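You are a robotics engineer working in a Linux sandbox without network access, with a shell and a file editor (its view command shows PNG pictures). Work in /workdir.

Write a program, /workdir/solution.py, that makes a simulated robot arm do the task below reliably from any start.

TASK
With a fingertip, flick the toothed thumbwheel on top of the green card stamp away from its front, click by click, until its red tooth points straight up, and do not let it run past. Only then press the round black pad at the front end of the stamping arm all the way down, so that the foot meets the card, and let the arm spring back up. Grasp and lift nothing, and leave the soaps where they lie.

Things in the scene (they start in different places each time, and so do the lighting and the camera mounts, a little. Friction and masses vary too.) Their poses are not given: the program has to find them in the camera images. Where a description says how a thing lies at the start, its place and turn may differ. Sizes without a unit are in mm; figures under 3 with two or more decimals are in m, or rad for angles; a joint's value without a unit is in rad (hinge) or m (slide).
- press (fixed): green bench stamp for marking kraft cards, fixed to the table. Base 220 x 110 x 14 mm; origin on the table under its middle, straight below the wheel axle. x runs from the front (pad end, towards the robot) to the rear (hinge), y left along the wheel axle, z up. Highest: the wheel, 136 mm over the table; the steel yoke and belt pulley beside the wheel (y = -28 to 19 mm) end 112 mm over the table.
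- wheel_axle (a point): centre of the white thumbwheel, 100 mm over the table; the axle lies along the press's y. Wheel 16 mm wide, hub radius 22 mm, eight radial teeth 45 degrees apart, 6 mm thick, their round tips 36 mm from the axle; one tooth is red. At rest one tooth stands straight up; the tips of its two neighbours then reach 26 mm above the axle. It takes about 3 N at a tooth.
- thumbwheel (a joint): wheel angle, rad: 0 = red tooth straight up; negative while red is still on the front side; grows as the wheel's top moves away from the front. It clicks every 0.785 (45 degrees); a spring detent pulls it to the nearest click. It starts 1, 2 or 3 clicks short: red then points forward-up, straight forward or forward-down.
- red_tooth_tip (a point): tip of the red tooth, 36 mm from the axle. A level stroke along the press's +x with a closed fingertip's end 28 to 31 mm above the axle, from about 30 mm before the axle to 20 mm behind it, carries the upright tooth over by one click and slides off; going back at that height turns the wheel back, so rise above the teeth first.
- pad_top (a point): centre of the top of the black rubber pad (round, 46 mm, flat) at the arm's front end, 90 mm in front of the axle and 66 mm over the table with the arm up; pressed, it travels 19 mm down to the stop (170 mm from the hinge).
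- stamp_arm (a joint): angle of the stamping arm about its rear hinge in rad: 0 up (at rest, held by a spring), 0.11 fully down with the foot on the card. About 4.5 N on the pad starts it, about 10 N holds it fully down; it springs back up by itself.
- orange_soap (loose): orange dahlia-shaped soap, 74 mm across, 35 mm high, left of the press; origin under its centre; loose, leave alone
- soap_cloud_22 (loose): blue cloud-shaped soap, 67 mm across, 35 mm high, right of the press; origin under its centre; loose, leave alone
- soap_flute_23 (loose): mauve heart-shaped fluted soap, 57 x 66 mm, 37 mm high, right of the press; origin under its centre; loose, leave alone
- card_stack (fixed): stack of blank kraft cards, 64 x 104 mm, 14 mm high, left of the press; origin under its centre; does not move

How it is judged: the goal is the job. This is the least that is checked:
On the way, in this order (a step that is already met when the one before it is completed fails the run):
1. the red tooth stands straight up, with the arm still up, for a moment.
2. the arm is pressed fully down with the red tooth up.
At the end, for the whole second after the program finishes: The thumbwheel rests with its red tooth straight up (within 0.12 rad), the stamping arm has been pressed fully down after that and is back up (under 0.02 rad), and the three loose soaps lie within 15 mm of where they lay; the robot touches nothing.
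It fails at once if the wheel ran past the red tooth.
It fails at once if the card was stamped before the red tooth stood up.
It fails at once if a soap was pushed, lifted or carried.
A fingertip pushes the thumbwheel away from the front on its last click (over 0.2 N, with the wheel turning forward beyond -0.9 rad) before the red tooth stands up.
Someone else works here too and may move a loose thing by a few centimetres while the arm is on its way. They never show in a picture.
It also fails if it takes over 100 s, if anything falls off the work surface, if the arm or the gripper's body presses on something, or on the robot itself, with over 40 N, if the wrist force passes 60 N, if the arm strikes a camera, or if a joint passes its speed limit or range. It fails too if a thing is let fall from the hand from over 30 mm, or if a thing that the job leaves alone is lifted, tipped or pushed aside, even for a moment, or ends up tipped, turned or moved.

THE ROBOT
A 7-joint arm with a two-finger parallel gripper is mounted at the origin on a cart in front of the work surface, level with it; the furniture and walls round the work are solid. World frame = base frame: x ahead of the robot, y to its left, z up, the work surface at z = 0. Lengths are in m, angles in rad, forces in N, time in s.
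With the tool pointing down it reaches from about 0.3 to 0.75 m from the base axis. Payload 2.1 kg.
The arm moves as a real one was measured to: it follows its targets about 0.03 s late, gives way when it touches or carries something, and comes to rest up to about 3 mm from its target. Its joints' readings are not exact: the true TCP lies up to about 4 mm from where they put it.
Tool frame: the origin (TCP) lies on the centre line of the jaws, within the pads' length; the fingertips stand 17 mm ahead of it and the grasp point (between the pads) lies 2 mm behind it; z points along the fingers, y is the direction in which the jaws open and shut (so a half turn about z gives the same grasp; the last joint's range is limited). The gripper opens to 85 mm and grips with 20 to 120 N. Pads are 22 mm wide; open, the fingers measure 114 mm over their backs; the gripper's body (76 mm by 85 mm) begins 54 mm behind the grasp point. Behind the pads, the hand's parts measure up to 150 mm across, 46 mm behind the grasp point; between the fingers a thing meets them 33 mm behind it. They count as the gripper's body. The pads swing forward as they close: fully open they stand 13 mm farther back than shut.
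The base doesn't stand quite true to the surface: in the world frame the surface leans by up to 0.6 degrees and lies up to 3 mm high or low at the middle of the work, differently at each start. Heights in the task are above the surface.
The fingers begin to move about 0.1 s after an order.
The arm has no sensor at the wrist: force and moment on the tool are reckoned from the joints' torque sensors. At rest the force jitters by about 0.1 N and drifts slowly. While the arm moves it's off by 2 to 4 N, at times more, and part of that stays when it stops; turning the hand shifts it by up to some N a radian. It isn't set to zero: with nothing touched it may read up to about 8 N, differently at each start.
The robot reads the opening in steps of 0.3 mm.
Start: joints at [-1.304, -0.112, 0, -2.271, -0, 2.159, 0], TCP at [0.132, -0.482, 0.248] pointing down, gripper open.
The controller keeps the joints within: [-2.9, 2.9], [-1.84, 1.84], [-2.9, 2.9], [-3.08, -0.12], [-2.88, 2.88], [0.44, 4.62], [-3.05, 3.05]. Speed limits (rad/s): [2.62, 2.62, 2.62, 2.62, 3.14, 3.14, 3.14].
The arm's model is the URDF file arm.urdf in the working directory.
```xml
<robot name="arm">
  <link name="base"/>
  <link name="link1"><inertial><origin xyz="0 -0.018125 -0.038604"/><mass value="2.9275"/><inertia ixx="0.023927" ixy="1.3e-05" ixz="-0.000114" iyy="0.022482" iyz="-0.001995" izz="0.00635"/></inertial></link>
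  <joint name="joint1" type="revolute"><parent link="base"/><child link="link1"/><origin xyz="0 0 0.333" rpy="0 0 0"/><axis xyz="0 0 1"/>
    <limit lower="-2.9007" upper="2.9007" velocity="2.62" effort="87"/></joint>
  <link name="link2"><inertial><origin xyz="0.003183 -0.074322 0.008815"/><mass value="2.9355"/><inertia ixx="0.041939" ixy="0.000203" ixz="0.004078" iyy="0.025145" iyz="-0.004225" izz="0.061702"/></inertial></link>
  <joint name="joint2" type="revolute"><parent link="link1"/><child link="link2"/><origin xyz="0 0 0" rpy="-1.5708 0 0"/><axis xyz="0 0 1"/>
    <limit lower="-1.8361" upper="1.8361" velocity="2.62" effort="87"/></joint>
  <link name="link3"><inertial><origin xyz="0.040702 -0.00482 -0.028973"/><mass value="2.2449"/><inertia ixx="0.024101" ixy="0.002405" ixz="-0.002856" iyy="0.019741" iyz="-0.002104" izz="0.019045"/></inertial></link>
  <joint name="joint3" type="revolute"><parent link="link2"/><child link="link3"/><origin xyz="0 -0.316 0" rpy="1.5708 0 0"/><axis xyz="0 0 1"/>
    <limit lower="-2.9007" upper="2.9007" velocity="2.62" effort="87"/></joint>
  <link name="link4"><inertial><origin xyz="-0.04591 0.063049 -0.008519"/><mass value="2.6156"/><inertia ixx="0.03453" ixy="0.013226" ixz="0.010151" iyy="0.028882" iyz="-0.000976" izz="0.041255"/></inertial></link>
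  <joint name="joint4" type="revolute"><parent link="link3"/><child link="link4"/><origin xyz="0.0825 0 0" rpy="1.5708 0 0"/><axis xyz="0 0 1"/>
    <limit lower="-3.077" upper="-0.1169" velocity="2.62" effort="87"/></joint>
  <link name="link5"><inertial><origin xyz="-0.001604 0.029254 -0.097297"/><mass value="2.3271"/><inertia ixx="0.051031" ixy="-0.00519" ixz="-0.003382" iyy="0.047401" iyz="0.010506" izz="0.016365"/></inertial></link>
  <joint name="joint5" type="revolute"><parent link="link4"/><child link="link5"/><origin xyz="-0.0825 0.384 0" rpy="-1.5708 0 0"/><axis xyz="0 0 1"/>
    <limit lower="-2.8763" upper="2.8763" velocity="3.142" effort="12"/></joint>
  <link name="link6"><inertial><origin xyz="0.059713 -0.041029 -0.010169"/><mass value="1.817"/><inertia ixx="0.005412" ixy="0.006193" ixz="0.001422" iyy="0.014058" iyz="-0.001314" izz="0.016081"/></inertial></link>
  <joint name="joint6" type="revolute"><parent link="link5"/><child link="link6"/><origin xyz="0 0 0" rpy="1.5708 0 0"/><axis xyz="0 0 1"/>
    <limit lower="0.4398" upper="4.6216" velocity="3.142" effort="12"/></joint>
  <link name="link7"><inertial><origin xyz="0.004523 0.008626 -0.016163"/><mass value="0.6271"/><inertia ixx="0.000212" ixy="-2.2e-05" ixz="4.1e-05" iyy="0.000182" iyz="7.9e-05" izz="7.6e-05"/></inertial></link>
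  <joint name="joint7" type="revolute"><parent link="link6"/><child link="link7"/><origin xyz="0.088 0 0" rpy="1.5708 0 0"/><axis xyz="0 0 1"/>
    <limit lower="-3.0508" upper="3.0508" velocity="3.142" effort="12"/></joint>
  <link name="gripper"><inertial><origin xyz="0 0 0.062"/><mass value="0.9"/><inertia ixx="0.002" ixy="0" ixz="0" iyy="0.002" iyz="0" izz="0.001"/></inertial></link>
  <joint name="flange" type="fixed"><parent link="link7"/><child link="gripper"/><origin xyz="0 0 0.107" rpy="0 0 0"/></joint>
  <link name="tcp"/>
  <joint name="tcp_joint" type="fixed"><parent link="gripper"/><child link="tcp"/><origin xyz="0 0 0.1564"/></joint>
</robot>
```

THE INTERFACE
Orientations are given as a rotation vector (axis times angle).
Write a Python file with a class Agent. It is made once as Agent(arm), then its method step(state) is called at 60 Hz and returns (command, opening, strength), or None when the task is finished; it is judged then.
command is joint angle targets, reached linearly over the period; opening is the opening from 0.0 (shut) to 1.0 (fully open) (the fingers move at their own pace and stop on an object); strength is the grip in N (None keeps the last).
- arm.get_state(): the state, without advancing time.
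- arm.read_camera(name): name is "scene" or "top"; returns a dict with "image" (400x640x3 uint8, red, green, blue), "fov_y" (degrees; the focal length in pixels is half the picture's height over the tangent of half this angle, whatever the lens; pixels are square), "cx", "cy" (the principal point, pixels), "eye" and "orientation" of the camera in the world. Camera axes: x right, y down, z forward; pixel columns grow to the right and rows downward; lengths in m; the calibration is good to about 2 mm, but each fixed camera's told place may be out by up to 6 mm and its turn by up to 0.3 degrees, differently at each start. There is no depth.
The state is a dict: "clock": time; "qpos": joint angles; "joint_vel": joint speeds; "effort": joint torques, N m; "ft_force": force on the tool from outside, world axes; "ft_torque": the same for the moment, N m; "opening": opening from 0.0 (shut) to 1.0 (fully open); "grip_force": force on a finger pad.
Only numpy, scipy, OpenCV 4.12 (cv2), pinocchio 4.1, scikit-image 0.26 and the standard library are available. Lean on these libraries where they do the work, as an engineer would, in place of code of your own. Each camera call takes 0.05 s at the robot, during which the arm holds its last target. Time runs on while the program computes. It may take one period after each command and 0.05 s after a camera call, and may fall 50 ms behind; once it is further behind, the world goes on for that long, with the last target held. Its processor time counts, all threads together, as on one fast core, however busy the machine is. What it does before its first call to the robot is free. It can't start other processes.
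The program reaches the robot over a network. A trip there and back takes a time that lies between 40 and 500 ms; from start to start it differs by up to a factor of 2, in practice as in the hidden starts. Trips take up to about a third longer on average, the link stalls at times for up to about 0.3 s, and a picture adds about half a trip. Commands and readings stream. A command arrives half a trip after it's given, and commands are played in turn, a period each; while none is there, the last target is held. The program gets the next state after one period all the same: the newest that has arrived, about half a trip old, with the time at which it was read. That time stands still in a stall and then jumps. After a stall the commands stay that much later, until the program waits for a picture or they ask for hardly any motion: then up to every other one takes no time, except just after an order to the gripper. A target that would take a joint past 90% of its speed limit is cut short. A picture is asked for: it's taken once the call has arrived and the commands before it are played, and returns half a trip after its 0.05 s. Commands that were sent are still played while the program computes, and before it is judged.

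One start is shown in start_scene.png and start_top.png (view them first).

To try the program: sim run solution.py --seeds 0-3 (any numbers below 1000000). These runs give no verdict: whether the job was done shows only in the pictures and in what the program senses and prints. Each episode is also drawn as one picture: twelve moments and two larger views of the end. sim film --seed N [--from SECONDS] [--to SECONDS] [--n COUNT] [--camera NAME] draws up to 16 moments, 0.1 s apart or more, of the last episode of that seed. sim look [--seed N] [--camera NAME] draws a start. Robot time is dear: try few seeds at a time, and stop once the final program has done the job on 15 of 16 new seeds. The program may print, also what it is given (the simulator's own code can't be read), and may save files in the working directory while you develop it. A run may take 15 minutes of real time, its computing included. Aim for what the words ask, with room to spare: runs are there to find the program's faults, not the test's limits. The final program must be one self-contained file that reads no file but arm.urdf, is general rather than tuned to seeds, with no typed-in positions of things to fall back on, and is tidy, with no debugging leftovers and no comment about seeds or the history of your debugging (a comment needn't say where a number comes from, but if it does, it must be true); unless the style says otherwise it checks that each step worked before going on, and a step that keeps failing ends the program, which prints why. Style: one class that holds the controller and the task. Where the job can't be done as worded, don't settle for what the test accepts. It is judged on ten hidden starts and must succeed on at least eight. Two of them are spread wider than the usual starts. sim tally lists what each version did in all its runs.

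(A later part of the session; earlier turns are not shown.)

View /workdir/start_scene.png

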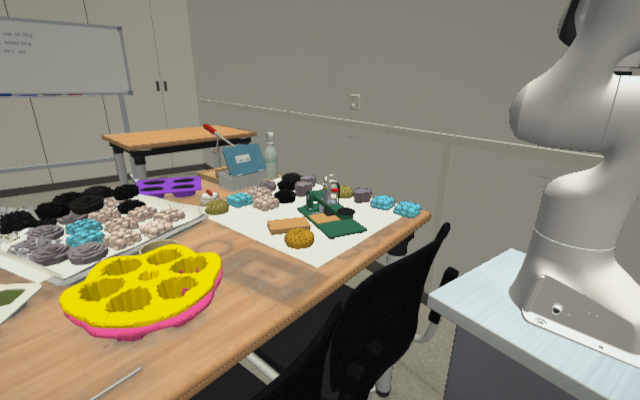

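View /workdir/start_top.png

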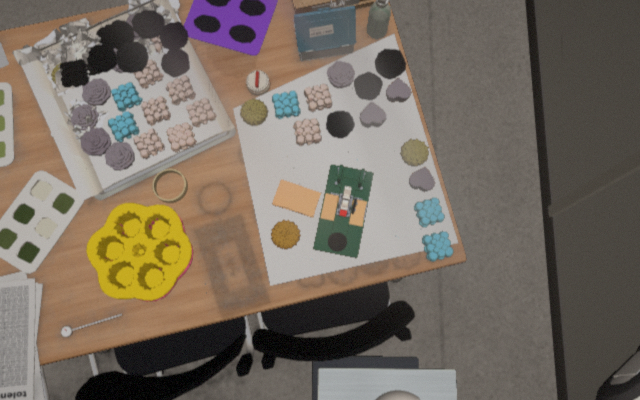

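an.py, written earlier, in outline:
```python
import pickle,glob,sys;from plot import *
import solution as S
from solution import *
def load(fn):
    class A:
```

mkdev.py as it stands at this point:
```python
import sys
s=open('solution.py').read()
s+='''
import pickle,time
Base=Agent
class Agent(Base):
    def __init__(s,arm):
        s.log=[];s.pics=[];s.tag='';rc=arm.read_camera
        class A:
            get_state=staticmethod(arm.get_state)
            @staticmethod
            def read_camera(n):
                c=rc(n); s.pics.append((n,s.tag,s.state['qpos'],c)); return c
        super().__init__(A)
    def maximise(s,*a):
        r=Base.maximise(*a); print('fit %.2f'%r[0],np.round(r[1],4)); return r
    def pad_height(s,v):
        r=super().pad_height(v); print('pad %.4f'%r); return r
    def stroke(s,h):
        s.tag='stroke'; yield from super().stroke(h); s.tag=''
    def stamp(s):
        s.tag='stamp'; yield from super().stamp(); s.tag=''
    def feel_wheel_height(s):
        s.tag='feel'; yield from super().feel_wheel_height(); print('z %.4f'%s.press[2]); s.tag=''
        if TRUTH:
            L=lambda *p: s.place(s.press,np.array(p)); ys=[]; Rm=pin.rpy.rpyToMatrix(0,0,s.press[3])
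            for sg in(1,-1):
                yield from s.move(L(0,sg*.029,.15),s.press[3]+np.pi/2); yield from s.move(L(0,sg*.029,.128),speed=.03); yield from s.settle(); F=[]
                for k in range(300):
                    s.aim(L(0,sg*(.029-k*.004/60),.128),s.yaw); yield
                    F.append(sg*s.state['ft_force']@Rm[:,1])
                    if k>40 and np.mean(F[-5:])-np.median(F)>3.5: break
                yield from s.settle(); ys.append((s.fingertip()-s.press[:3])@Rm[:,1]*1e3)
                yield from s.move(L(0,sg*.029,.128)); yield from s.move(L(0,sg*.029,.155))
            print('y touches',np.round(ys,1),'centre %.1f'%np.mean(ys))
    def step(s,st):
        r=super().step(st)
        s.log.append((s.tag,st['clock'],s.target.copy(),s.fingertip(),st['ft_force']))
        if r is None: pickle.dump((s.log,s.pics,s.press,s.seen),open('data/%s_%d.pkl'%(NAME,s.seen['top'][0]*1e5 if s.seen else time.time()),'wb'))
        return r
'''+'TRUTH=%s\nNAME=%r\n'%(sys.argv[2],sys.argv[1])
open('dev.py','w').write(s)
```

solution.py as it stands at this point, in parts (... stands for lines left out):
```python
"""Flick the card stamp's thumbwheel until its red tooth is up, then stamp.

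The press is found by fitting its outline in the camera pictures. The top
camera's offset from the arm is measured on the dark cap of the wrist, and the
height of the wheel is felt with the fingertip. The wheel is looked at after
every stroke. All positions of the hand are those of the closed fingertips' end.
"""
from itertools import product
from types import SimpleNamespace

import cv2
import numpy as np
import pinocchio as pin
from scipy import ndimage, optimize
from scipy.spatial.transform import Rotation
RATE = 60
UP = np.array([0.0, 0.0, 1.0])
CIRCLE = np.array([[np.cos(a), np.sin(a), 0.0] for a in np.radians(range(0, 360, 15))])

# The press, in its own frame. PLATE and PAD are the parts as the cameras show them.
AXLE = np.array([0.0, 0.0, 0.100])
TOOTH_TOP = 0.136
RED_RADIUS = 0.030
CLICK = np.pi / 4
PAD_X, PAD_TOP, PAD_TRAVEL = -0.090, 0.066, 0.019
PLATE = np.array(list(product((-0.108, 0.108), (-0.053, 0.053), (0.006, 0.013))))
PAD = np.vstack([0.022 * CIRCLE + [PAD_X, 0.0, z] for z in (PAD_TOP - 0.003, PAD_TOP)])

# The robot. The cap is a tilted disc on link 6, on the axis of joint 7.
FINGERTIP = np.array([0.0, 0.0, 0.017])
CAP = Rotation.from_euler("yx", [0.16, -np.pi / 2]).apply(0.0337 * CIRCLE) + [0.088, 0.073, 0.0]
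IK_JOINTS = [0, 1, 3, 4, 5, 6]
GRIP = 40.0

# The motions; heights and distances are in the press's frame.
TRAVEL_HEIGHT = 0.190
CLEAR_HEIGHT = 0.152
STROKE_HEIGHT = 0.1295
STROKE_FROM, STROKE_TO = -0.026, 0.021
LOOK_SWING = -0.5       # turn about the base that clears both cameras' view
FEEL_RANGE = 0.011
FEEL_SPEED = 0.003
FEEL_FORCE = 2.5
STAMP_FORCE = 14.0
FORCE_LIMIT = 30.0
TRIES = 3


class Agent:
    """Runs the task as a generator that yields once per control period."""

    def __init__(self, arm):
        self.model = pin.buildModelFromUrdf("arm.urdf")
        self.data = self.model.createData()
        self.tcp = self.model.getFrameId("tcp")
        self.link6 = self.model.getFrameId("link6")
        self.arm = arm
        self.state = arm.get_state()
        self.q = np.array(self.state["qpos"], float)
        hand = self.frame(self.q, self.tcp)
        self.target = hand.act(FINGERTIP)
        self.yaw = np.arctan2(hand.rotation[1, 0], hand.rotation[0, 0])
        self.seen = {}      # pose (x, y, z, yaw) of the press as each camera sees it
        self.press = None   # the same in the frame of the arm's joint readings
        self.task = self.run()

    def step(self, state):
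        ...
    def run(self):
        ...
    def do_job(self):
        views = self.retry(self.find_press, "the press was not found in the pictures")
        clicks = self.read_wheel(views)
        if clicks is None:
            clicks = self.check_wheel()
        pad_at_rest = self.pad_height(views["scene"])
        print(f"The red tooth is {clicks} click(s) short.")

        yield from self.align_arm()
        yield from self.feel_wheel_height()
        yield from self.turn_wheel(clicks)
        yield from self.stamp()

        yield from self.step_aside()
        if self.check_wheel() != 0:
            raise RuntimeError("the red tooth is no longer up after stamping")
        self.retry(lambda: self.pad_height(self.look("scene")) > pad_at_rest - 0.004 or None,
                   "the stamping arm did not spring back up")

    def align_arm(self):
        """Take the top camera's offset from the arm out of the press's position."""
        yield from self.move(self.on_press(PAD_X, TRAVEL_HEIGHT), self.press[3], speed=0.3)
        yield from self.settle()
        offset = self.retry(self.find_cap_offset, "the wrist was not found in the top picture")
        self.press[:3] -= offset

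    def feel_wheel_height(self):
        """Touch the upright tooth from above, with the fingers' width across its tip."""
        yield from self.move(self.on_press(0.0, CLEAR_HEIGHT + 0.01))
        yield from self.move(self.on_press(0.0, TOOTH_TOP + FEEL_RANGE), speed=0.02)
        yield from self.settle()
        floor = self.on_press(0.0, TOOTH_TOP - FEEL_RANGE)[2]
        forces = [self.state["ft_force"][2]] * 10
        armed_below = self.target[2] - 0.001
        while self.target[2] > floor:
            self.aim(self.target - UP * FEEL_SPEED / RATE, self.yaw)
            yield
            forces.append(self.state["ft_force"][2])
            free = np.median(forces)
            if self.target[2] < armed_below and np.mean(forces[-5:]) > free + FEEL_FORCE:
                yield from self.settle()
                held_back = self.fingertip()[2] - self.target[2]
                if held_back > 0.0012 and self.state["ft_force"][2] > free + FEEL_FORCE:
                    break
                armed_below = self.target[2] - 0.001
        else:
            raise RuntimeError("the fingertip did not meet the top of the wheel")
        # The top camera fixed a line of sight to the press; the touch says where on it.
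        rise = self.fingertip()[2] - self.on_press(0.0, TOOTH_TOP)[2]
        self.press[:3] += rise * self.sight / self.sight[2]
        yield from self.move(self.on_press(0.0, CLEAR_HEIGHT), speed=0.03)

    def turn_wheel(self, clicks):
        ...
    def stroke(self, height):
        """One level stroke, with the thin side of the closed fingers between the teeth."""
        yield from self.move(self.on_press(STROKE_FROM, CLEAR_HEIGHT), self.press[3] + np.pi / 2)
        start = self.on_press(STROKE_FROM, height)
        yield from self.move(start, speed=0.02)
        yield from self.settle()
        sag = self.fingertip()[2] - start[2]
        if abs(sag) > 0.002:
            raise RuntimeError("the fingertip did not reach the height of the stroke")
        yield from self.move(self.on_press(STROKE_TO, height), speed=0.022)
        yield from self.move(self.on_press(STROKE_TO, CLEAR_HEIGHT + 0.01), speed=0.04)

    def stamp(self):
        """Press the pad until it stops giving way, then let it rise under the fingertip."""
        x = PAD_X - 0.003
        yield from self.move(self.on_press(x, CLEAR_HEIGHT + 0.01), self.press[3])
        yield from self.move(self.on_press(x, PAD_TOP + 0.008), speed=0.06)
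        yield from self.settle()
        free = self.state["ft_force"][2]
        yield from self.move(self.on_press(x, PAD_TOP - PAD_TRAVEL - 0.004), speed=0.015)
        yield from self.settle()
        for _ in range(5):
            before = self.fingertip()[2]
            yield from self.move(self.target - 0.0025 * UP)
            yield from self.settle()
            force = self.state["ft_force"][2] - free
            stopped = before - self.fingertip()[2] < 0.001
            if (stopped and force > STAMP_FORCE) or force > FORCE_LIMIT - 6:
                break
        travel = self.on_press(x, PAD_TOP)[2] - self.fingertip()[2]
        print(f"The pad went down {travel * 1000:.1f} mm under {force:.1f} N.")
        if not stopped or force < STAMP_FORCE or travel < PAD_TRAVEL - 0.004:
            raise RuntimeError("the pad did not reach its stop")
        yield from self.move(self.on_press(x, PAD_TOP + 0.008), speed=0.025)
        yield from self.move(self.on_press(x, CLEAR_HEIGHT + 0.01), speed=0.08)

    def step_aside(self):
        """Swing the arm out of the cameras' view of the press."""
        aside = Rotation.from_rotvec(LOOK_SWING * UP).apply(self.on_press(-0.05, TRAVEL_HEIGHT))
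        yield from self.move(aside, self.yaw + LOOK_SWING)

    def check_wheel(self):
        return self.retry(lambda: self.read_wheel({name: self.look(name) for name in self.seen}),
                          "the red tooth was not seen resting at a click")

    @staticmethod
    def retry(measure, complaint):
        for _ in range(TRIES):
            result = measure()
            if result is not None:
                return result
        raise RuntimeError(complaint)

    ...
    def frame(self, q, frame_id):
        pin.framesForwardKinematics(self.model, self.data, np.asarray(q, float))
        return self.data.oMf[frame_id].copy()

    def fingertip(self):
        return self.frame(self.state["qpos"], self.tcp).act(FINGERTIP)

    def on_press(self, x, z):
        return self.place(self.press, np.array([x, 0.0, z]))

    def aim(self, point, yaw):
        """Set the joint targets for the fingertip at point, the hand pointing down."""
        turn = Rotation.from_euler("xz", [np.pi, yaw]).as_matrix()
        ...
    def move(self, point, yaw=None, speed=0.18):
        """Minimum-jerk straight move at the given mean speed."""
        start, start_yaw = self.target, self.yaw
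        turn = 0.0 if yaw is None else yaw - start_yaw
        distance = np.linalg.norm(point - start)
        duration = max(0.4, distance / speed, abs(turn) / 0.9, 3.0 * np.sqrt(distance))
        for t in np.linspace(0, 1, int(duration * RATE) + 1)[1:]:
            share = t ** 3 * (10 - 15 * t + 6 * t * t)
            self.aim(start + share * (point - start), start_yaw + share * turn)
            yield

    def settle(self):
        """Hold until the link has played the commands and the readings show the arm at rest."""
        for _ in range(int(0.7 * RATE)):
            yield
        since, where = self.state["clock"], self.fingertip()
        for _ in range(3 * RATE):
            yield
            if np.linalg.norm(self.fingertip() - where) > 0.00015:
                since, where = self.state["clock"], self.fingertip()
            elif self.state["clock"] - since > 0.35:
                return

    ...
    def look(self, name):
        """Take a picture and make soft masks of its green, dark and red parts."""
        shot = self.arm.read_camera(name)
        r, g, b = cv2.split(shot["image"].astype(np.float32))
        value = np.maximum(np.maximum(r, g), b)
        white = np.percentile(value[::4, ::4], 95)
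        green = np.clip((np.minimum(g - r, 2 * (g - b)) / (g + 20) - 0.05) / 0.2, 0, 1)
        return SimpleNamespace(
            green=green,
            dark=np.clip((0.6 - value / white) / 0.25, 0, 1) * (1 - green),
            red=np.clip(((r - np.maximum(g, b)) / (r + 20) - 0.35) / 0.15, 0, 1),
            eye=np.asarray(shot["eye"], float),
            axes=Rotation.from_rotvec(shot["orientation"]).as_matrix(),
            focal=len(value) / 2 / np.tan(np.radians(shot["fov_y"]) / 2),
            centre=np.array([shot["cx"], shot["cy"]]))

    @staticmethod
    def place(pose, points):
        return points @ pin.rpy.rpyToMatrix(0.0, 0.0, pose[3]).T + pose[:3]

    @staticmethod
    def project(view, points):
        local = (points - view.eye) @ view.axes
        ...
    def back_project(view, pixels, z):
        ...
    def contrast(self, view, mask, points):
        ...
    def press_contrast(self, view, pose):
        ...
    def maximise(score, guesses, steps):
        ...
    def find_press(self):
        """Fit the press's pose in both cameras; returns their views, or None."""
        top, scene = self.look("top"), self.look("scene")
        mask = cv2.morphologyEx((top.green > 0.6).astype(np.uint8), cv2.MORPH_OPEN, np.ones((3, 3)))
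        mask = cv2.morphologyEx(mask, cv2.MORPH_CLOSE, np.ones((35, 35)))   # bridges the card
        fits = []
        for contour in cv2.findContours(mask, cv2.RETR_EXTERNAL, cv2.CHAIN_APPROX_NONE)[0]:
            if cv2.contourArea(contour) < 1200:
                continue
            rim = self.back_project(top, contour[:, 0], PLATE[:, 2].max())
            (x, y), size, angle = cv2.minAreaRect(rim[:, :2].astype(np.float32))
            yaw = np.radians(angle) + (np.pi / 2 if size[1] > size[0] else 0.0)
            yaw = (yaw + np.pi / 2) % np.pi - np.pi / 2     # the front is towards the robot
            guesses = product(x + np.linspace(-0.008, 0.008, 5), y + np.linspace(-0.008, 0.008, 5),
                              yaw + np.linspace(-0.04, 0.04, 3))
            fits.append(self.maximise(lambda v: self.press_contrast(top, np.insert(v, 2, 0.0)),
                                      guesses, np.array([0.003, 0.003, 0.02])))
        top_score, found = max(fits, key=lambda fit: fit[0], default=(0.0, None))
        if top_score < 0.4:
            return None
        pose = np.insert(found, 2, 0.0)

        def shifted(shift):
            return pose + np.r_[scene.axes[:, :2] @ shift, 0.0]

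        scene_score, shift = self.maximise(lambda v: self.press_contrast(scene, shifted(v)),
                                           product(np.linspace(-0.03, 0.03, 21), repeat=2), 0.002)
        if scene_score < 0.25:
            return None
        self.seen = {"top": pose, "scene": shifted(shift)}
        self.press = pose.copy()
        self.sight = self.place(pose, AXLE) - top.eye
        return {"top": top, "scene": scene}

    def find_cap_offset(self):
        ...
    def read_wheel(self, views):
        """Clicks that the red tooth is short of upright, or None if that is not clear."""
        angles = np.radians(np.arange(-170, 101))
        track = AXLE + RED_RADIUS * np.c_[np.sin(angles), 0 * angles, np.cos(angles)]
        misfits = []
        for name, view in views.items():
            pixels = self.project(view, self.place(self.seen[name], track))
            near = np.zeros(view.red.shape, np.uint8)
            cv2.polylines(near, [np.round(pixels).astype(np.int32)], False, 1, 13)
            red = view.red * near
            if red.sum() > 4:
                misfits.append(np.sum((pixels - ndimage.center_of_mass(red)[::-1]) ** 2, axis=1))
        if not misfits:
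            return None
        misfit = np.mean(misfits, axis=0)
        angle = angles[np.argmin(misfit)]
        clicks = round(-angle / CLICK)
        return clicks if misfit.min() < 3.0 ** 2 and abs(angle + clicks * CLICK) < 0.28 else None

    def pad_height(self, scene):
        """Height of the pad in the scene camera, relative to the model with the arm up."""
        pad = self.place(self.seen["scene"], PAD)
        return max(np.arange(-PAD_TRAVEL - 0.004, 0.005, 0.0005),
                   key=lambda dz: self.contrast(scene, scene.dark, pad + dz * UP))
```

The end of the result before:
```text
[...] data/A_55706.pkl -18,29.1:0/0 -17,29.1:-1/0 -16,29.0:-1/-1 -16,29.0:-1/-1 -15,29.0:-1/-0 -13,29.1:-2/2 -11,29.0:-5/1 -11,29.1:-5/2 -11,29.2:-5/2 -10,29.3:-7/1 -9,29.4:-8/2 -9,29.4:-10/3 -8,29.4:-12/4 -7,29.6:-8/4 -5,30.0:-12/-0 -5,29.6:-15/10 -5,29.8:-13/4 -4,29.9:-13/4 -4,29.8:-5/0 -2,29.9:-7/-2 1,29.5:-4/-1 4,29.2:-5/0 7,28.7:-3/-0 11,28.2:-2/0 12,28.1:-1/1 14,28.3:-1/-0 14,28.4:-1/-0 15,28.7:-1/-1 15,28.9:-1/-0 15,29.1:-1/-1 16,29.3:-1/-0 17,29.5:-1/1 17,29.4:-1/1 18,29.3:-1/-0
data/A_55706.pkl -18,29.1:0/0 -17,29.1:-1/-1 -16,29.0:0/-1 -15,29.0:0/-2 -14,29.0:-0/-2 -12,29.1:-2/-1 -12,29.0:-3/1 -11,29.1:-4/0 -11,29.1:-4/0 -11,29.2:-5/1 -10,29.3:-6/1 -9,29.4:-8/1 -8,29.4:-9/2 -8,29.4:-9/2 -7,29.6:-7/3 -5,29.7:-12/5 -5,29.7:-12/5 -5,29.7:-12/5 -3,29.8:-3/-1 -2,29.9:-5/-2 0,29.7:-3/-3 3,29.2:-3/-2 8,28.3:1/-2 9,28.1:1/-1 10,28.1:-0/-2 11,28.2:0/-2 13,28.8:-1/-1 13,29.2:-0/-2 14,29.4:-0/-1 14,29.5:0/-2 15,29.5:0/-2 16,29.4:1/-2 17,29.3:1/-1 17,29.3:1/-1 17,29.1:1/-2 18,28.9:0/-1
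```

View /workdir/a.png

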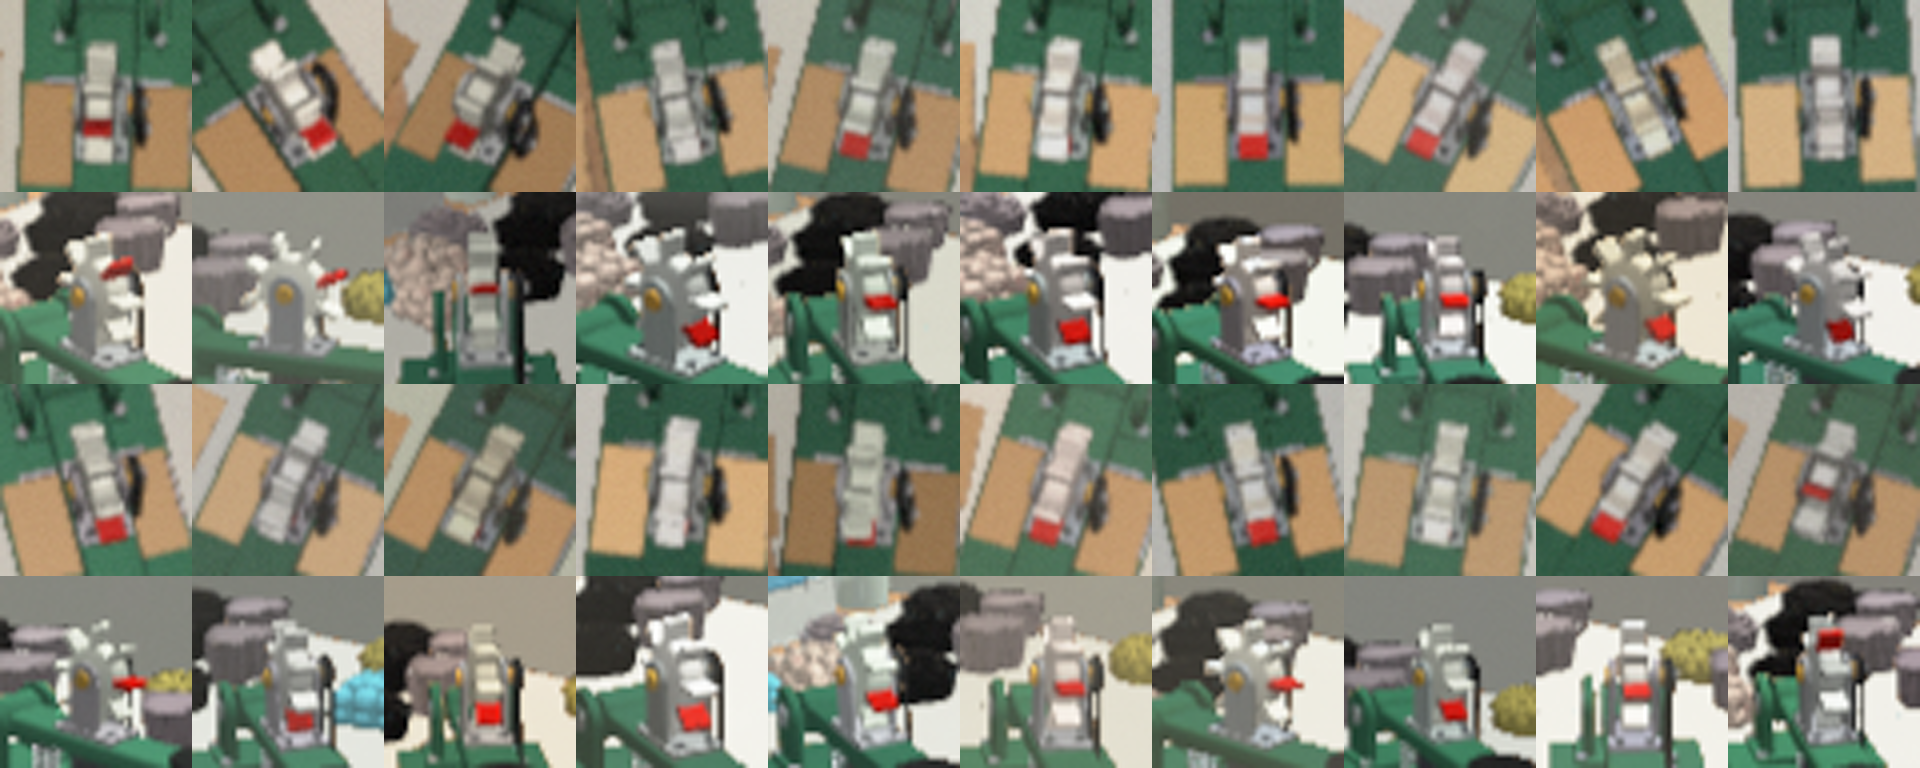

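```bash
cd /workdir; (cat solution.py; cat <<'E'
Base=Agent
class Agent(Base):
    def read_wheel(s,views): return 3
    def ang(s):
        v=s.look('scene'); angles=np.radians(np.arange(-170,101)); track = AXLE + RED_RADIUS * np.c_[np.sin(angles), 0 * angles, np.cos(angles)]
        px=s.project(v,s.place(s.seen['scene'],track)); near=np.zeros(v.red.shape,np.uint8); cv2.polylines(near,[np.round(px).astype(np.int32)],False,1,13); red=v.red*near
        return np.linalg.norm(px-ndimage.center_of_mass(red)[::-1],axis=1).argmin()-170
    def turn_wheel(s,c):
        R=pin.rpy.rpyToMatrix(0,0,s.press[3])
        for h,d in((29.5,1),(30.5,-1),(31.5,1),(32.5,-1),(28.5,1),(31,-1),(33.2,1)):
            z=.1+h/1e3
            yield from s.move(s.on_press(-d*.024,CLEAR_HEIGHT),s.press[3]+np.pi/2); yield from s.move(s.on_press(-d*.024,z),speed=.02); yield from s.settle()
            F0=s.state['ft_force']@R; o=[]
            for k in range(240):
                s.aim(s.on_press(d*min(.021,-.024+k*.014/60),z),s.yaw); yield
                m=(s.fingertip()-s.press[:3])@R*1e3; F=s.state['ft_force']@R-F0
                if k%5==0 and -15<d*m[0]<15: o.append('%.1f,%.1f:%.0f/%.0f'%(d*m[0],m[2]-100,d*F[0],F[2]))
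            yield from s.move(s.on_press(d*.021,CLEAR_HEIGHT+.01),speed=.04)
            print(h,d,s.ang(),' '.join(o))
        raise RuntimeError('end')
E
) > exp3.py; sim run exp3.py --seeds 7
```

```text
seed 7: ran (72.85 s)
  peaks (forces smoothed over 0.04 s; joint_speed as a share of its limit): {'wrist_N': 14.03, 'joint_speed': 0.79}
  printed:
    The red tooth is 3 click(s) short.
    29.5 1 -85 -14.2,29.1:-3/1 -13.8,29.3:-3/-0 -13.0,29.3:-4/1 -12.6,29.3:-5/0 -12.3,29.3:-5/1 -11.7,29.3:-6/2 -11.2,29.3:-8/2 -10.6,29.3:-9/2 -10.1,29.3:-11/3 -9.6,29.3:-12/4 -9.2,29.3:-12/4 -6.9,29.6:-2/-0 -1.8,29.5:-2/1 1.3,28.9:-1/1 2.3,28.9:-0/0 3.0,29.4:-1/0 3.8,29.6:-0/-0 5.5,29.2:-1/-1 6.6,28.9:-2/-0 7.9,28.9:-1/1 9.4,29.2:-1/0 10.4,29.3:-1/0 11.8,29.2:-2/0 12.6,29.1:-1/0 14.0,29.1:-1/-0
    30.5 -1 -126 -14.2,29.9:-2/-3 -13.1,29.9:-1/-3 -11.9,29.9:-1/-3 -10.7,29.9:-1/-2 -9.7,29.9:-1/-2 -8.3,29.9:0/-2 -7.8,30.0:-2/-2 -7.6,30.0:-3/-3 -7.0,30.0:-4/-4 -6.7,30.0:-5/-4 -6.1,30.0:-6/-5 -5.8,30.0:-7/-5 -5.3,30.0:-8/-5 -4.8,30.0:-10/-5 -4.5,30.0:-11/-5 -4.0,30.0:-12/-6 -3.6,30.0:-13/-6 -3.2,30.0:-13/-6 -2.6,30.0:-2/-1 2.7,29.6:-2/-3 9.7,29.7:0/-2 10.3,30.1:-0/-3 10.8,30.0:0/-2 11.3,29.9:-1/-2 12.9,29.9:-0/-2 14.4,29.9:0/-3
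    31.5 1 -85 -14.2,31.2:-0/-2 -12.6,31.2:-2/-1 -11.4,31.2:-1/-1 -10.7,31.2:-3/-0 -10.5,31.2:-4/-1 -9.9,31.3:-4/-1 -9.7,31.3:-5/0 -9.1,31.3:-7/1 -8.9,31.3:-7/1 -8.2,31.4:-8/3 -7.8,31.4:-10/3 -7.3,31.4:-10/3 -6.8,31.4:-11/3 -6.3,31.5:-13/4 -5.9,31.5:-14/4 -3.6,31.7:-6/-2 3.1,31.2:-1/-2 6.6,30.8:0/-2 7.7,30.8:-1/-1 8.0,31.0:-0/-1 8.5,31.4:-0/-1 9.8,31.4:-1/-1 11.5,31.1:-1/-1 12.6,31.0:-1/-0 14.0,31.2:-1/-2 14.8,31.2:-1/-2
    32.5 -1 -125 -14.2,31.9:-1/-1 -13.2,31.9:1/-1 -12.0,31.9:1/-0 -10.6,31.9:1/-1 -9.4,31.9:0/-0 -8.4,31.9:-1/-0 -7.8,31.9:-2/-2 -7.6,31.9:-2/-1 -7.0,32.0:-4/-2 -6.7,32.0:-4/-3 -6.2,32.0:-5/-3 -5.7,32.0:-6/-3 -5.4,32.0:-7/-3 -4.8,32.0:-9/-4 -4.4,32.0:-9/-4 -4.3,32.0:-9/-4 -4.3,32.0:-9/-4 -3.1,32.0:-12/-7 -2.9,32.0:-12/-7 -2.9,31.9:-12/-7 -1.2,31.7:-3/0 6.2,31.5:-0/-2 10.0,31.8:1/-0 10.4,32.2:-0/0 10.5,32.1:-0/0 12.0,31.5:-1/0 12.8,31.6:-1/0 14.3,32.0:0/0
    28.5 1 -86 -14.8,28.3:-2/1 -14.3,28.3:-3/2 -13.8,28.4:-5/2 -13.4,28.4:-5/3 -13.1,28.4:-6/3 -12.3,28.4:-8/3 -11.8,28.5:-9/4 -11.3,28.5:-10/4 -10.8,28.5:-12/4 -10.2,28.5:-12/5 -9.8,28.5:-12/5 -9.5,28.5:-14/5 -2.6,29.3:-2/-1 2.0,28.1:1/-0 3.1,27.8:0/0 3.6,28.3:-0/-0 4.1,28.5:-0/-1 4.5,28.5:-0/-1 6.4,28.1:-0/1 7.8,27.9:-0/0 9.1,28.1:-0/0 10.4,28.3:0/-0 12.0,28.3:1/-1 12.6,28.2:-0/-0 13.8,28.1:-1/-0 14.7,28.1:-0/-1
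    31 -1 -125 -14.0,30.4:-1/0 -13.1,30.4:-1/0 -11.9,30.4:-1/-1 -10.9,30.4:-1/-0 -9.5,30.4:-1/0 -8.2,30.4:-1/0 -7.6,30.4:-3/-1 -7.2,30.4:-3/-0 -6.9,30.4:-4/-1 -6.2,30.5:-7/-2 -5.9,30.5:-7/-2 -5.7,30.5:-7/-3 -4.9,30.5:-8/-4 -4.4,30.5:-9/-3 -4.2,30.5:-10/-4 -3.7,30.5:-12/-3 -1.4,30.3:-5/0 3.3,30.0:-2/0 7.1,30.2:-0/0 7.6,30.4:-1/0 7.8,30.3:-1/0 9.6,30.0:-2/1 10.7,30.2:-2/0 12.2,30.4:-2/-0 13.4,30.4:-1/1 14.4,30.4:-2/0
    33.2 1 -85 -14.5,32.9:-1/-1 -13.2,32.9:-2/-1 -12.4,32.9:-1/-1 -10.9,32.9:-2/-1 -10.6,32.9:-3/-1 -10.3,32.9:-4/-1 -10.0,32.9:-5/-0 -9.4,33.0:-6/1 -8.9,33.0:-7/1 -8.7,33.0:-8/2 -8.0,33.1:-9/2 -7.6,33.1:-10/3 -7.0,33.1:-11/4 -6.6,33.1:-12/3 -6.2,33.1:-13/4 -5.6,33.1:-14/4 -5.0,33.1:-4/-0 3.7,33.1:-1/-1 7.2,32.6:-1/-1 7.6,32.4:-2/-2 8.1,32.8:-1/-1 8.7,33.1:-1/-1 10.3,33.0:-2/-1 11.7,32.7:-2/-1 12.8,32.7:-1/-1 13.9,32.8:-2/-1 14.8,32.9:-1/-1
    Stopped: end
seed 7 drawn, picture: /workdir/pics/film_31_7.png
1 run
```

```bash
cd /workdir; python3 - <<'E'
s=open('solution.py').read()
def rep(a,b):
    global s
    assert s.count(a)==1,a
    s=s.replace(a,b)
def between(a,b,new):
    global s
    i=s.index(a); j=s.index(b,i); s=s[:i]+new+s[j:]
rep('''The wheel is looked at after
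every stroke. All positions of the hand are those of the closed fingertips' end.
''','''The wheel is looked at after
every stroke; if it rests balanced between two clicks, a short nudge seats it.
All positions of the hand are those of the closed fingertips' end.
''')
rep('''RED_RADIUS = 0.030
''','''RED_RADIUS = 0.030      # from the axle to the middle of the visible red
RED_ANGLE_GAIN = 1.055  # the visible red appears a little nearer upright than the tooth is
''')
rep('''STROKE_HEIGHT = 0.1295
STROKE_FROM, STROKE_TO = -0.026, 0.021
''','''FLICK = (-0.026, 0.021, 0.1305)     # from x, to x, height: carries the upright tooth over
NUDGE = (-0.038, -0.012, 0.1285)    # sets a tooth upright that leans half a click forward
''')
between('        views = self.retry(self.find_press','    def align_arm','''        scene = self.retry(self.find_press, "the press was not found in the pictures")
        pad_at_rest = self.pad_height(scene)
        self.check_wheel()

        yield from self.align_arm()
        # The height can only be felt on an upright tooth, so the wheel is seated first.
        yield from self.turn_wheel(until=np.floor(self.clicks_short))
        yield from self.feel_wheel_height()
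        yield from self.turn_wheel(until=0)
        yield from self.stamp()

        yield from self.step_aside()
        self.check_wheel()
        if self.clicks_short != 0:
            raise RuntimeError("the red tooth is no longer up after stamping")
        if all(self.pad_height(self.look("scene")) < pad_at_rest - 0.0033 for _ in range(TRIES)):
            raise RuntimeError("the stamping arm did not spring back up")

''')
rep('self.press[3], speed=0.3)','self.press[3], speed=0.22)')
rep('''        yield from self.move(self.on_press(0.0, CLEAR_HEIGHT + 0.01))
        yield from self.move(self.on_press(0.0, TOOTH_TOP + FEEL_RANGE), speed=0.02)
        yield from self.settle()
''','''        yield from self.move(self.on_press(0.0, CLEAR_HEIGHT), self.press[3])
        yield from self.move(self.on_press(0.0, TOOTH_TOP + FEEL_RANGE), speed=0.02)
        yield from self.settle()
        free_error = self.height_error()
''')
rep('held_back = self.fingertip()[2] - self.target[2]','held_back = self.height_error() - free_error')
between('    def turn_wheel','    def stamp','''    def turn_wheel(self, until):
        """Stroke the wheel and look, until the red tooth is only so many clicks short."""
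        misses = 0
        while self.clicks_short > until:
            before = self.clicks_short
            x_from, x_to, height = NUDGE if before % 1 else FLICK
            yield from self.stroke(x_from, x_to, height - 0.0015 * misses)
            yield from self.step_aside()
            self.check_wheel()
            if self.clicks_short >= before:
                misses += 1
                if misses == TRIES:
                    raise RuntimeError(f"{TRIES} strokes failed to advance the wheel")

    def stroke(self, x_from, x_to, height):
        """One level stroke, with the thin side of the closed fingers between the teeth."""
        yield from self.move(self.on_press(x_from, CLEAR_HEIGHT), self.press[3] + np.pi / 2)
        yield from self.move(self.on_press(x_from, height), speed=0.025)
        yield from self.settle()
        error = self.height_error()
        if abs(error) > 0.0035:
            raise RuntimeError("the fingertip did not reach the height of the stroke")
        yield from self.move(self.on_press(x_from, height - error))
        yield from self.move(self.on_press(x_to, height - error), speed=0.024)
        yield from self.move(self.on_press(x_to, CLEAR_HEIGHT), speed=0.035)

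''')
s=s.replace('CLEAR_HEIGHT + 0.01','CLEAR_HEIGHT').replace('CLEAR_HEIGHT = 0.152','CLEAR_HEIGHT = 0.160')
between('    def check_wheel','    @staticmethod\n    def retry','''    def check_wheel(self):
        self.clicks_short = self.retry(self.read_wheel, "the red tooth was not seen clearly")
        print(f"The red tooth is {self.clicks_short:g} click(s) short of upright.")
        if self.clicks_short < 0:
            raise RuntimeError("the wheel is past the red tooth")

''')
rep('''        self.task = self.run()
''','''        self.sight = None   # the top camera's line of sight to the axle
        self.clicks_short = None
        self.task = self.run()
''')
rep('''    def on_press(self''','''    def height_error(self):
        return self.fingertip()[2] - self.target[2]

    def on_press(self''')
between('        """Minimum-jerk straight','    def settle','''        """Minimum-jerk move at the given mean speed, curving round the robot's base."""
        start, end = (np.array([np.hypot(x, y), np.arctan2(y, x), z, turn])
                      for x, y, z, turn in ((*self.target, self.yaw),
                                            (*point, self.yaw if yaw is None else yaw)))
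        distance = np.linalg.norm(point - self.target)
        duration = max(0.4, distance / speed, 3.0 * np.sqrt(distance), abs(end[3] - start[3]) / 0.8)
        for t in np.linspace(0, 1, int(duration * RATE) + 1)[1:]:
            radius, bearing, z, turn = start + (end - start) * t ** 3 * (10 - 15 * t + 6 * t * t)
            self.aim(np.array([radius * np.cos(bearing), radius * np.sin(bearing), z]), turn)
            yield

''')
rep('returns their views, or None','returns the scene camera\'s view, or None')
rep('return {"top": top, "scene": scene}','return scene')
between('    def read_wheel','        track =','''    def read_wheel(self):
        """Clicks that the red tooth is short of upright, to the nearest half; or None."""
        angles = np.radians(np.arange(-180, 101))
''')
rep('''        for name, view in views.items():
            pixels = self.project(view, self.place(self.seen[name], track))
''','''        for name, pose in self.seen.items():
            view = self.look(name)
            pixels = self.project(view, self.place(pose, track))
''')
between('        angle = angles[np.argmin','    def pad_height','''        clicks = -RED_ANGLE_GAIN * angles[np.argmin(misfit)] / CLICK
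        return round(2 * clicks) / 2 if misfit.min() < 3.0 ** 2 else None

''')
rep('FORCE_LIMIT = 30.0','STAMP_FORCE_MAX = 24.0'); rep('FORCE_LIMIT - 6','STAMP_FORCE_MAX')
open('solution.py','w').write(s)
d=open('mkdev.py').read().replace('def stroke(s,h)','def stroke(s,*h)').replace('stroke(h)','stroke(*h)')
open('mkdev.py','w').write(d)
E
python3 mkdev.py B 0; sim run dev.py --seeds 1,9,21,14
```

```text
seed 1: ran (64.49 s, 0.12 s of it while the program computed)
  peaks (forces smoothed over 0.04 s; joint_speed as a share of its limit): {'wrist_N': 18.62, 'joint_speed': 0.62}
  printed:
    fit 0.73 [ 0.5188  0.2171 -0.0579]
    fit 0.62 [ 0.0024 -0.0005]
    pad -0.0015
    The red tooth is 2.5 click(s) short of upright.
    fit 0.93 [-0.0047  0.0082]
    The red tooth is 2 click(s) short of upright.
    z -0.0007
    The red tooth is 1 click(s) short of upright.
    The red tooth is 0 click(s) short of upright.
    The pad went down 18.5 mm under 17.3 N.
    The red tooth is 0 click(s) short of upright.
    pad -0.0015
    Done: the card is stamped, the red tooth is up and the arm is back up.
seed 9: ran (72.05 s, 0.11 s of it while the program computed)
  peaks (forces smoothed over 0.04 s; joint_speed as a share of its limit): {'wrist_N': 20.57, 'joint_speed': 0.65}
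  printed:
    fit 0.76 [0.5124 0.1732 0.1327]
    fit 0.71 [0.0057 0.0049]
    pad -0.0005
    The red tooth is 3.5 click(s) short of upright.
    fit 0.86 [0.0053 0.0051]
    The red tooth is 3 click(s) short of upright.
    z -0.0012
    The red tooth is 2 click(s) short of upright.
    The red tooth is 1 click(s) short of upright.
    The red tooth is 0 click(s) short of upright.
    The pad went down 18.6 mm under 19.0 N.
    The red tooth is 0 click(s) short of upright.
    pad -0.0005
    Done: the card is stamped, the red tooth is up and the arm is back up.
seed 21: ran (43.58 s, 0.11 s of it while the program computed)
  peaks (forces smoothed over 0.04 s; joint_speed as a share of its limit): {'wrist_N': 17.61, 'joint_speed': 0.61}
  printed:
    fit 0.73 [ 0.5417  0.2145 -0.3165]
    fit 0.72 [ 0.0117 -0.0031]
    pad -0.0010
    The red tooth is 0.5 click(s) short of upright.
    fit 0.65 [0.0044 0.0076]
    The red tooth is 0 click(s) short of upright.
    z 0.0009
    The pad went down 18.4 mm under 16.6 N.
    The red tooth is 0 click(s) short of upright.
    pad -0.0010
    Done: the card is stamped, the red tooth is up and the arm is back up.
seed 14: ran (51.6 s, 0.1 s of it while the program computed)
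  peaks (forces smoothed over 0.04 s; joint_speed as a share of its limit): {'wrist_N': 17.76, 'joint_speed': 0.65}
  printed:
    fit 0.76 [0.5153 0.1414 0.575 ]
    fit 0.52 [0.0004 0.0009]
    pad -0.0010
    The red tooth is 1.5 click(s) short of upright.
    fit 0.87 [-0.0007  0.01  ]
    The red tooth is 1 click(s) short of upright.
    z -0.0001
    The red tooth is 0 click(s) short of upright.
    The pad went down 19.4 mm under 15.5 N.
    The red tooth is 0 click(s) short of upright.
    pad -0.0010
    Done: the card is stamped, the red tooth is up and the arm is back up.
seed 1 drawn, picture: /workdir/pics/film_35_1.png
seed 9 drawn, picture: /workdir/pics/film_35_9.png
seed 14 drawn, picture: /workdir/pics/film_35_14.png
seed 21 drawn, picture: /workdir/pics/film_35_21.png
4 run
```

```bash
cd /workdir; python3 an.py B >/dev/null; cat > fx.py <<'E'
from an import *
for fn in sorted(glob.glob('data/%s_*'%sys.argv[1])):
    ag,log,pics=load(fn); L=[l for l in log if l[0]=='stroke']
    if not L: continue
    t,c,m,F=[np.array([l[i] for l in L]) for i in(1,2,3,4)]; R=pin.rpy.rpyToMatrix(0,0,ag.press[3]); m=(m-ag.press[:3])@R*1e3; F=F@R
    k=np.where((m[:,2]<134)&(abs(m[:,1])<5))[0]
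    for s in np.split(k,np.where(np.diff(k)>5)[0]+1):
        if len(s)<40: continue
        f=F[s,0]-np.median(F[s[:40],0])
        if m[s[0],0]<-32: print(fn,'nudge',' '.join('%.0f:%.1f'%(m[i,0],g) for i,g in list(zip(s,f))[::2] if -32<m[i,0]<-13))
        else: print(fn,'flick contact x %.1f peak %.1f z %.1f..%.1f'%(m[s[np.argmax(f<-4)],0],f.min(),m[s[30:-20],2].min(),m[s[30:-20],2].max()))
E
python3 fx.py B
```

View /workdir/a.png

```text
data/B_51237.pkl nudge -30:-0.0 -29:-0.9 -27:-1.5 -27:-1.3 -27:-1.3 -26:-1.0 -24:-1.1 -23:-0.9 -20:-0.4 -19:-2.6 -18:-1.8 -17:-2.3 -16:-2.4 -15:-1.2 -14:-0.9 -14:-2.0 -13:-2.6
data/B_51237.pkl flick contact x -7.5 peak -14.3 z 129.2..130.7
data/B_51237.pkl flick contact x -7.9 peak -12.9 z 129.1..130.7
data/B_51237.pkl flick contact x -7.6 peak -11.7 z 129.1..130.7
data/B_51534.pkl nudge -31:-1.3 -30:-0.1 -28:-0.4 -27:-0.6 -26:-0.8 -24:-0.6 -23:-0.6 -21:-2.4 -20:-2.1 -20:-2.7 -19:-2.3 -18:-2.3 -16:-1.5 -15:-0.8 -14:-2.7 -14:-3.2 -13:-0.4
data/B_51534.pkl flick contact x -6.8 peak -14.8 z 129.3..130.7
data/B_51881.pkl nudge -31:-0.7 -30:-0.8 -28:-1.6 -27:-0.9 -26:-0.6 -26:-0.6 -26:-1.0 -25:-0.4 -23:-0.0 -22:-0.2 -18:-2.0 -17:-1.2 -16:-0.7 -15:-1.3 -15:-1.9 -13:-2.4
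data/B_51881.pkl flick contact x -6.2 peak -13.4 z 129.3..130.8
data/B_51881.pkl flick contact x -6.9 peak -12.9 z 129.2..130.7
data/B_54173.pkl nudge -31:-0.8 -29:-0.8 -27:-0.2 -25:-0.9 -24:0.1 -23:-4.4 -22:-1.9 -22:-1.9 -22:-2.4 -20:-3.1 -19:-2.5 -17:-2.3 -16:-2.1 -15:-3.3 -13:-1.9
```

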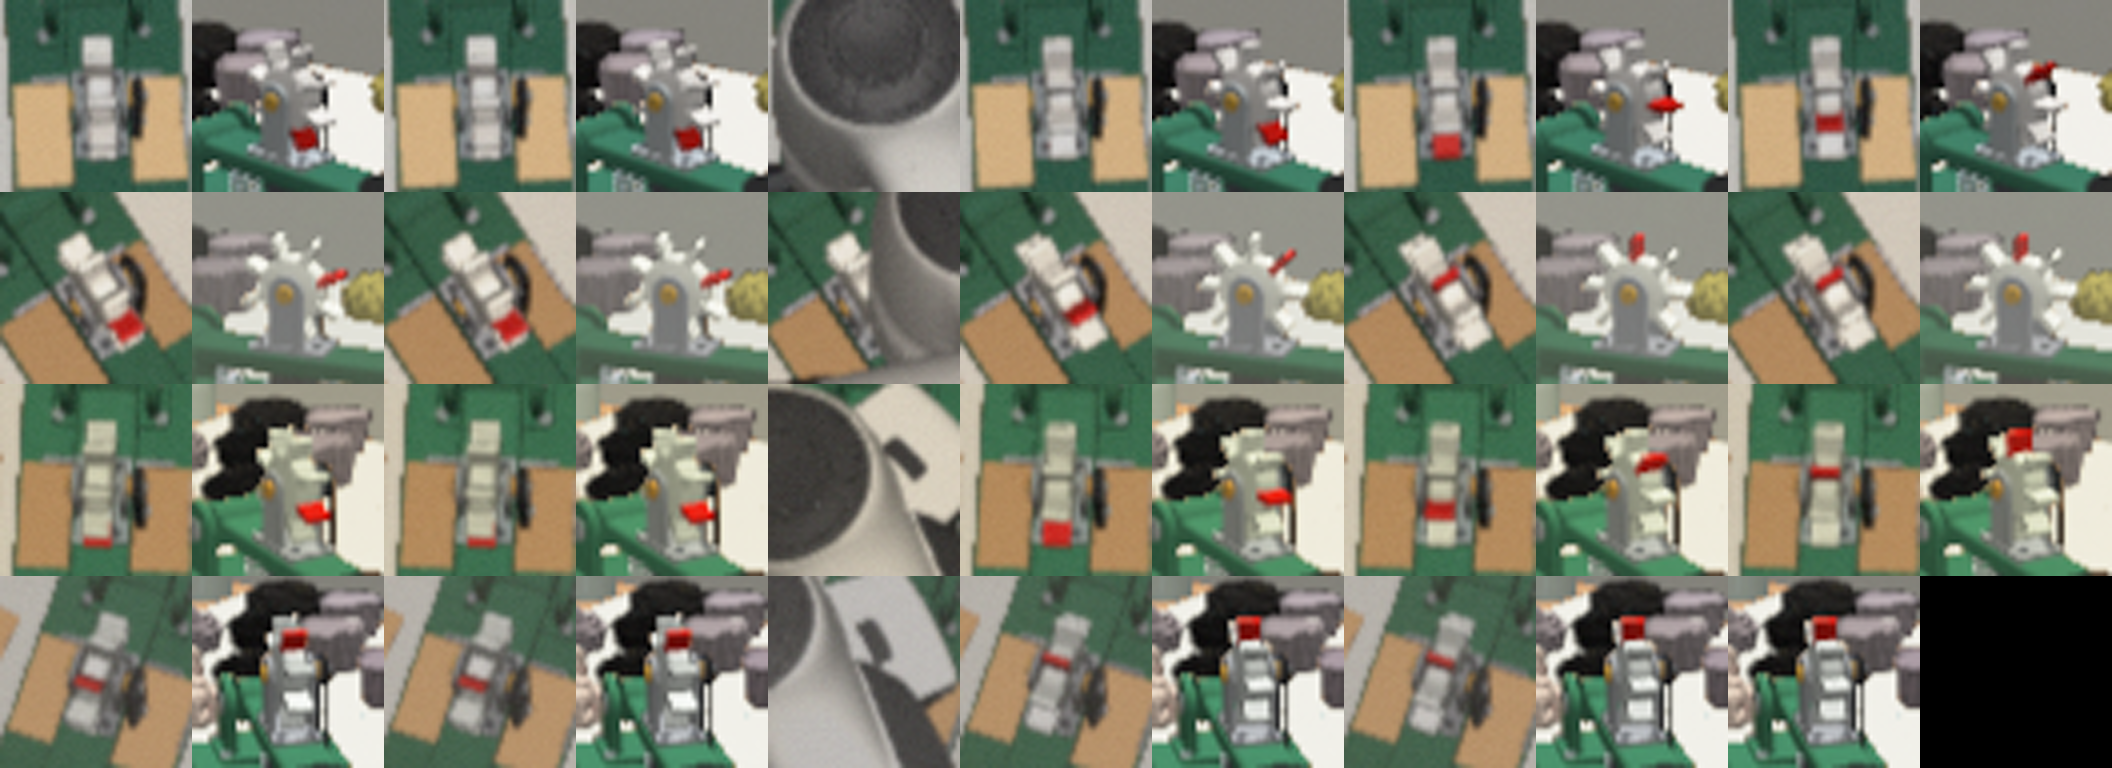

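```bash
cd /workdir; cat > reg.py <<'E'
from an import *
sets=[]
for fn in sorted(glob.glob('data/S_*')):
    d=pickle.load(open(fn,'rb')); sets.append((fn,[('top','',d['q'],d['top']),('scene','',d['q'],d['scene'])]*2))
for fn in sorted(glob.glob('data/B_*')): sets.append((fn,pickle.load(open(fn,'rb'))[1]))
for fn,pics in sets:
    it=iter(pics)
    class A:
        get_state=staticmethod(lambda:{'qpos':pics[0][2]}); read_camera=staticmethod(lambda n:next(it)[3])
    ag=Agent(A); sc=[]; M=ag.maximise
    def mx(*a): r=M(*a); sc.append(round(r[0],2)); return r
    ag.maximise=mx; lk=ag.look; reds=[]
    def look(n):
        v=lk(n)
        if ag.seen:
            u,w=ag.project(v,ag.place(ag.seen[n],AXLE)).astype(int); reds.append(int(v.red[w-22:w+22,u-22:u+22].sum()))
        return v
    ag.look=look
    v=ag.find_press(); o=[ag.read_wheel()]
    if len(pics)>4:
        ag.state={'qpos':pics[4][2]}; o.append((ag.find_cap_offset()*1e3).round(1)); o+=[ag.read_wheel() for _ in range((len(pics)-6)//2)]
    print(fn[5:13],*sc,'|',*o,reds,'%.4f'%ag.pad_height(v))
E
python3 reg.py > r0.txt
python3 - <<'E'
s=open('solution.py').read()
a=s.index('        r, g, b = cv2.split'); b=s.index('        return SimpleNamespace')
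s=s[:a]+'''        image = shot["image"].astype(np.float32)
        black, white = np.percentile(image[::4, ::4].max(axis=2), [0.5, 95])
        r, g, b = cv2.split(np.maximum(image - black, 0) / (white - black))
        value = np.maximum(np.maximum(r, g), b)
        green = np.clip((np.minimum(g - r, 2 * (g - b)) / (g + 0.15) - 0.05) / 0.2, 0, 1)
'''+s[b:]
s=s.replace('(0.6 - value / white) / 0.25','(0.55 - value) / 0.25').replace('(r + 20) - 0.35','(r + 0.15) - 0.35')
open('solution.py','w').write(s)
E
python3 reg.py > r1.txt; paste -d'\n' r0.txt r1.txt
```

```text
S_178802 0.74 0.51 | 1.0 [27, 21] -0.0020
S_178802 0.75 0.54 | 1.0 [27, 23] -0.0020
S_189350 0.76 0.52 | 1.5 [38, 13] -0.0010
S_189350 0.76 0.55 | 1.5 [37, 14] -0.0010
S_191530 0.71 0.68 | 1.5 [38, 10] -0.0010
S_191530 0.71 0.68 | 1.5 [37, 10] -0.0010
S_191848 0.74 0.68 | 3.0 [0, 41] -0.0015
S_191848 0.75 0.68 | 3.0 [0, 40] -0.0020
S_193012 0.76 0.74 | 2.0 [32, 22] -0.0010
S_193012 0.79 0.74 | 2.0 [35, 22] -0.0010
S_194341 0.75 0.71 | 3.0 [0, 42] -0.0010
S_194341 0.76 0.71 | 3.0 [0, 41] -0.0010
S_194898 0.73 0.7 | 2.0 [41, 25] -0.0010
S_194898 0.74 0.7 | 2.0 [41, 25] -0.0010
S_197262 0.75 0.75 | 2.0 [35, 21] -0.0010
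S_197262 0.79 0.75 | 2.0 [38, 21] -0.0010
S_199755 0.75 0.5 | 3.0 [0, 33] -0.0020
S_199755 0.76 0.52 | 3.0 [0, 33] -0.0020
S_200931 0.76 0.71 | 3.5 [0, 24] -0.0005
S_200931 0.76 0.71 | 3.5 [0, 23] -0.0005
S_206959 0.74 0.49 | 2.0 [37, 20] -0.0015
S_206959 0.74 0.49 | 2.0 [37, 20] -0.0015
S_212567 0.73 0.68 | 3.5 [0, 23] -0.0015
S_212567 0.74 0.7 | 3.5 [0, 23] -0.0015
S_213586 0.69 0.71 | 3.0 [0, 33] -0.0005
S_213586 0.75 0.71 | 3.0 [0, 33] -0.0010
S_213631 0.75 0.59 | 3.0 [0, 40] -0.0020
S_213631 0.76 0.6 | 3.0 [0, 40] -0.0020
S_217649 0.76 0.71 | 2.5 [5, 33] -0.0010
S_217649 0.76 0.71 | 2.5 [5, 33] -0.0010
S_218194 0.74 0.63 | 2.0 [31, 20] -0.0010
S_218194 0.76 0.64 | 2.0 [33, 21] -0.0010
S_227882 0.75 0.53 | 2.0 [38, 18] -0.0010
S_227882 0.75 0.56 | 2.0 [37, 19] -0.0010
S_228772 0.78 0.74 | 3.0 [0, 29] -0.0005
S_228772 0.79 0.74 | 3.0 [0, 29] -0.0005
S_229353 0.73 0.62 | 2.0 [38, 23] -0.0010
S_229353 0.74 0.62 | 2.0 [38, 24] -0.0010
S_232189 0.73 0.72 | 0.5 [15, 25] -0.0010
S_232189 0.76 0.72 | 0.5 [16, 24] -0.0010
B_51237. 0.76 0.71 0.86 | 3.5 [5.3 5.1 0. ] 3.0 2.0 1.0 0.0 0.0 [0, 24, 0, 0, 30, 38, 22, 27, 18, 16, 27, 16, 27] -0.0005
B_51237. 0.76 0.71 0.78 | 3.5 [5.3 5.  0. ] 3.0 2.0 1.0 0.0 0.0 [0, 24, 0, 0, 29, 38, 22, 26, 17, 15, 27, 15, 27] -0.0005
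B_51534. 0.76 0.52 0.87 | 1.5 [-0.7 10.   0. ] 1.0 0.0 0.0 [38, 13, 0, 29, 9, 19, 15, 19, 15] -0.0010
B_51534. 0.76 0.55 0.85 | 1.5 [-0.8 10.   0. ] 1.0 0.0 0.0 [37, 14, 0, 28, 11, 18, 16, 17, 16] -0.0010
B_51881. 0.73 0.62 0.93 | 2.5 [-4.7  8.2  0. ] 2.0 1.0 0.0 0.0 [11, 32, 0, 39, 27, 31, 26, 17, 36, 17, 36] -0.0015
B_51881. 0.74 0.62 0.88 | 2.5 [-4.7  8.2  0. ] 2.0 1.0 0.0 0.0 [10, 32, 0, 38, 27, 30, 26, 16, 36, 16, 36] -0.0015
B_54173. 0.73 0.72 0.65 | 0.5 [4.4 7.6 0. ] 0.0 0.0 [15, 25, 0, 11, 31, 10, 31] -0.0010
B_54173. 0.76 0.72 0.65 | 0.5 [4.4 7.6 0. ] 0.0 0.0 [16, 24, 0, 12, 31, 12, 31] -0.0010
```

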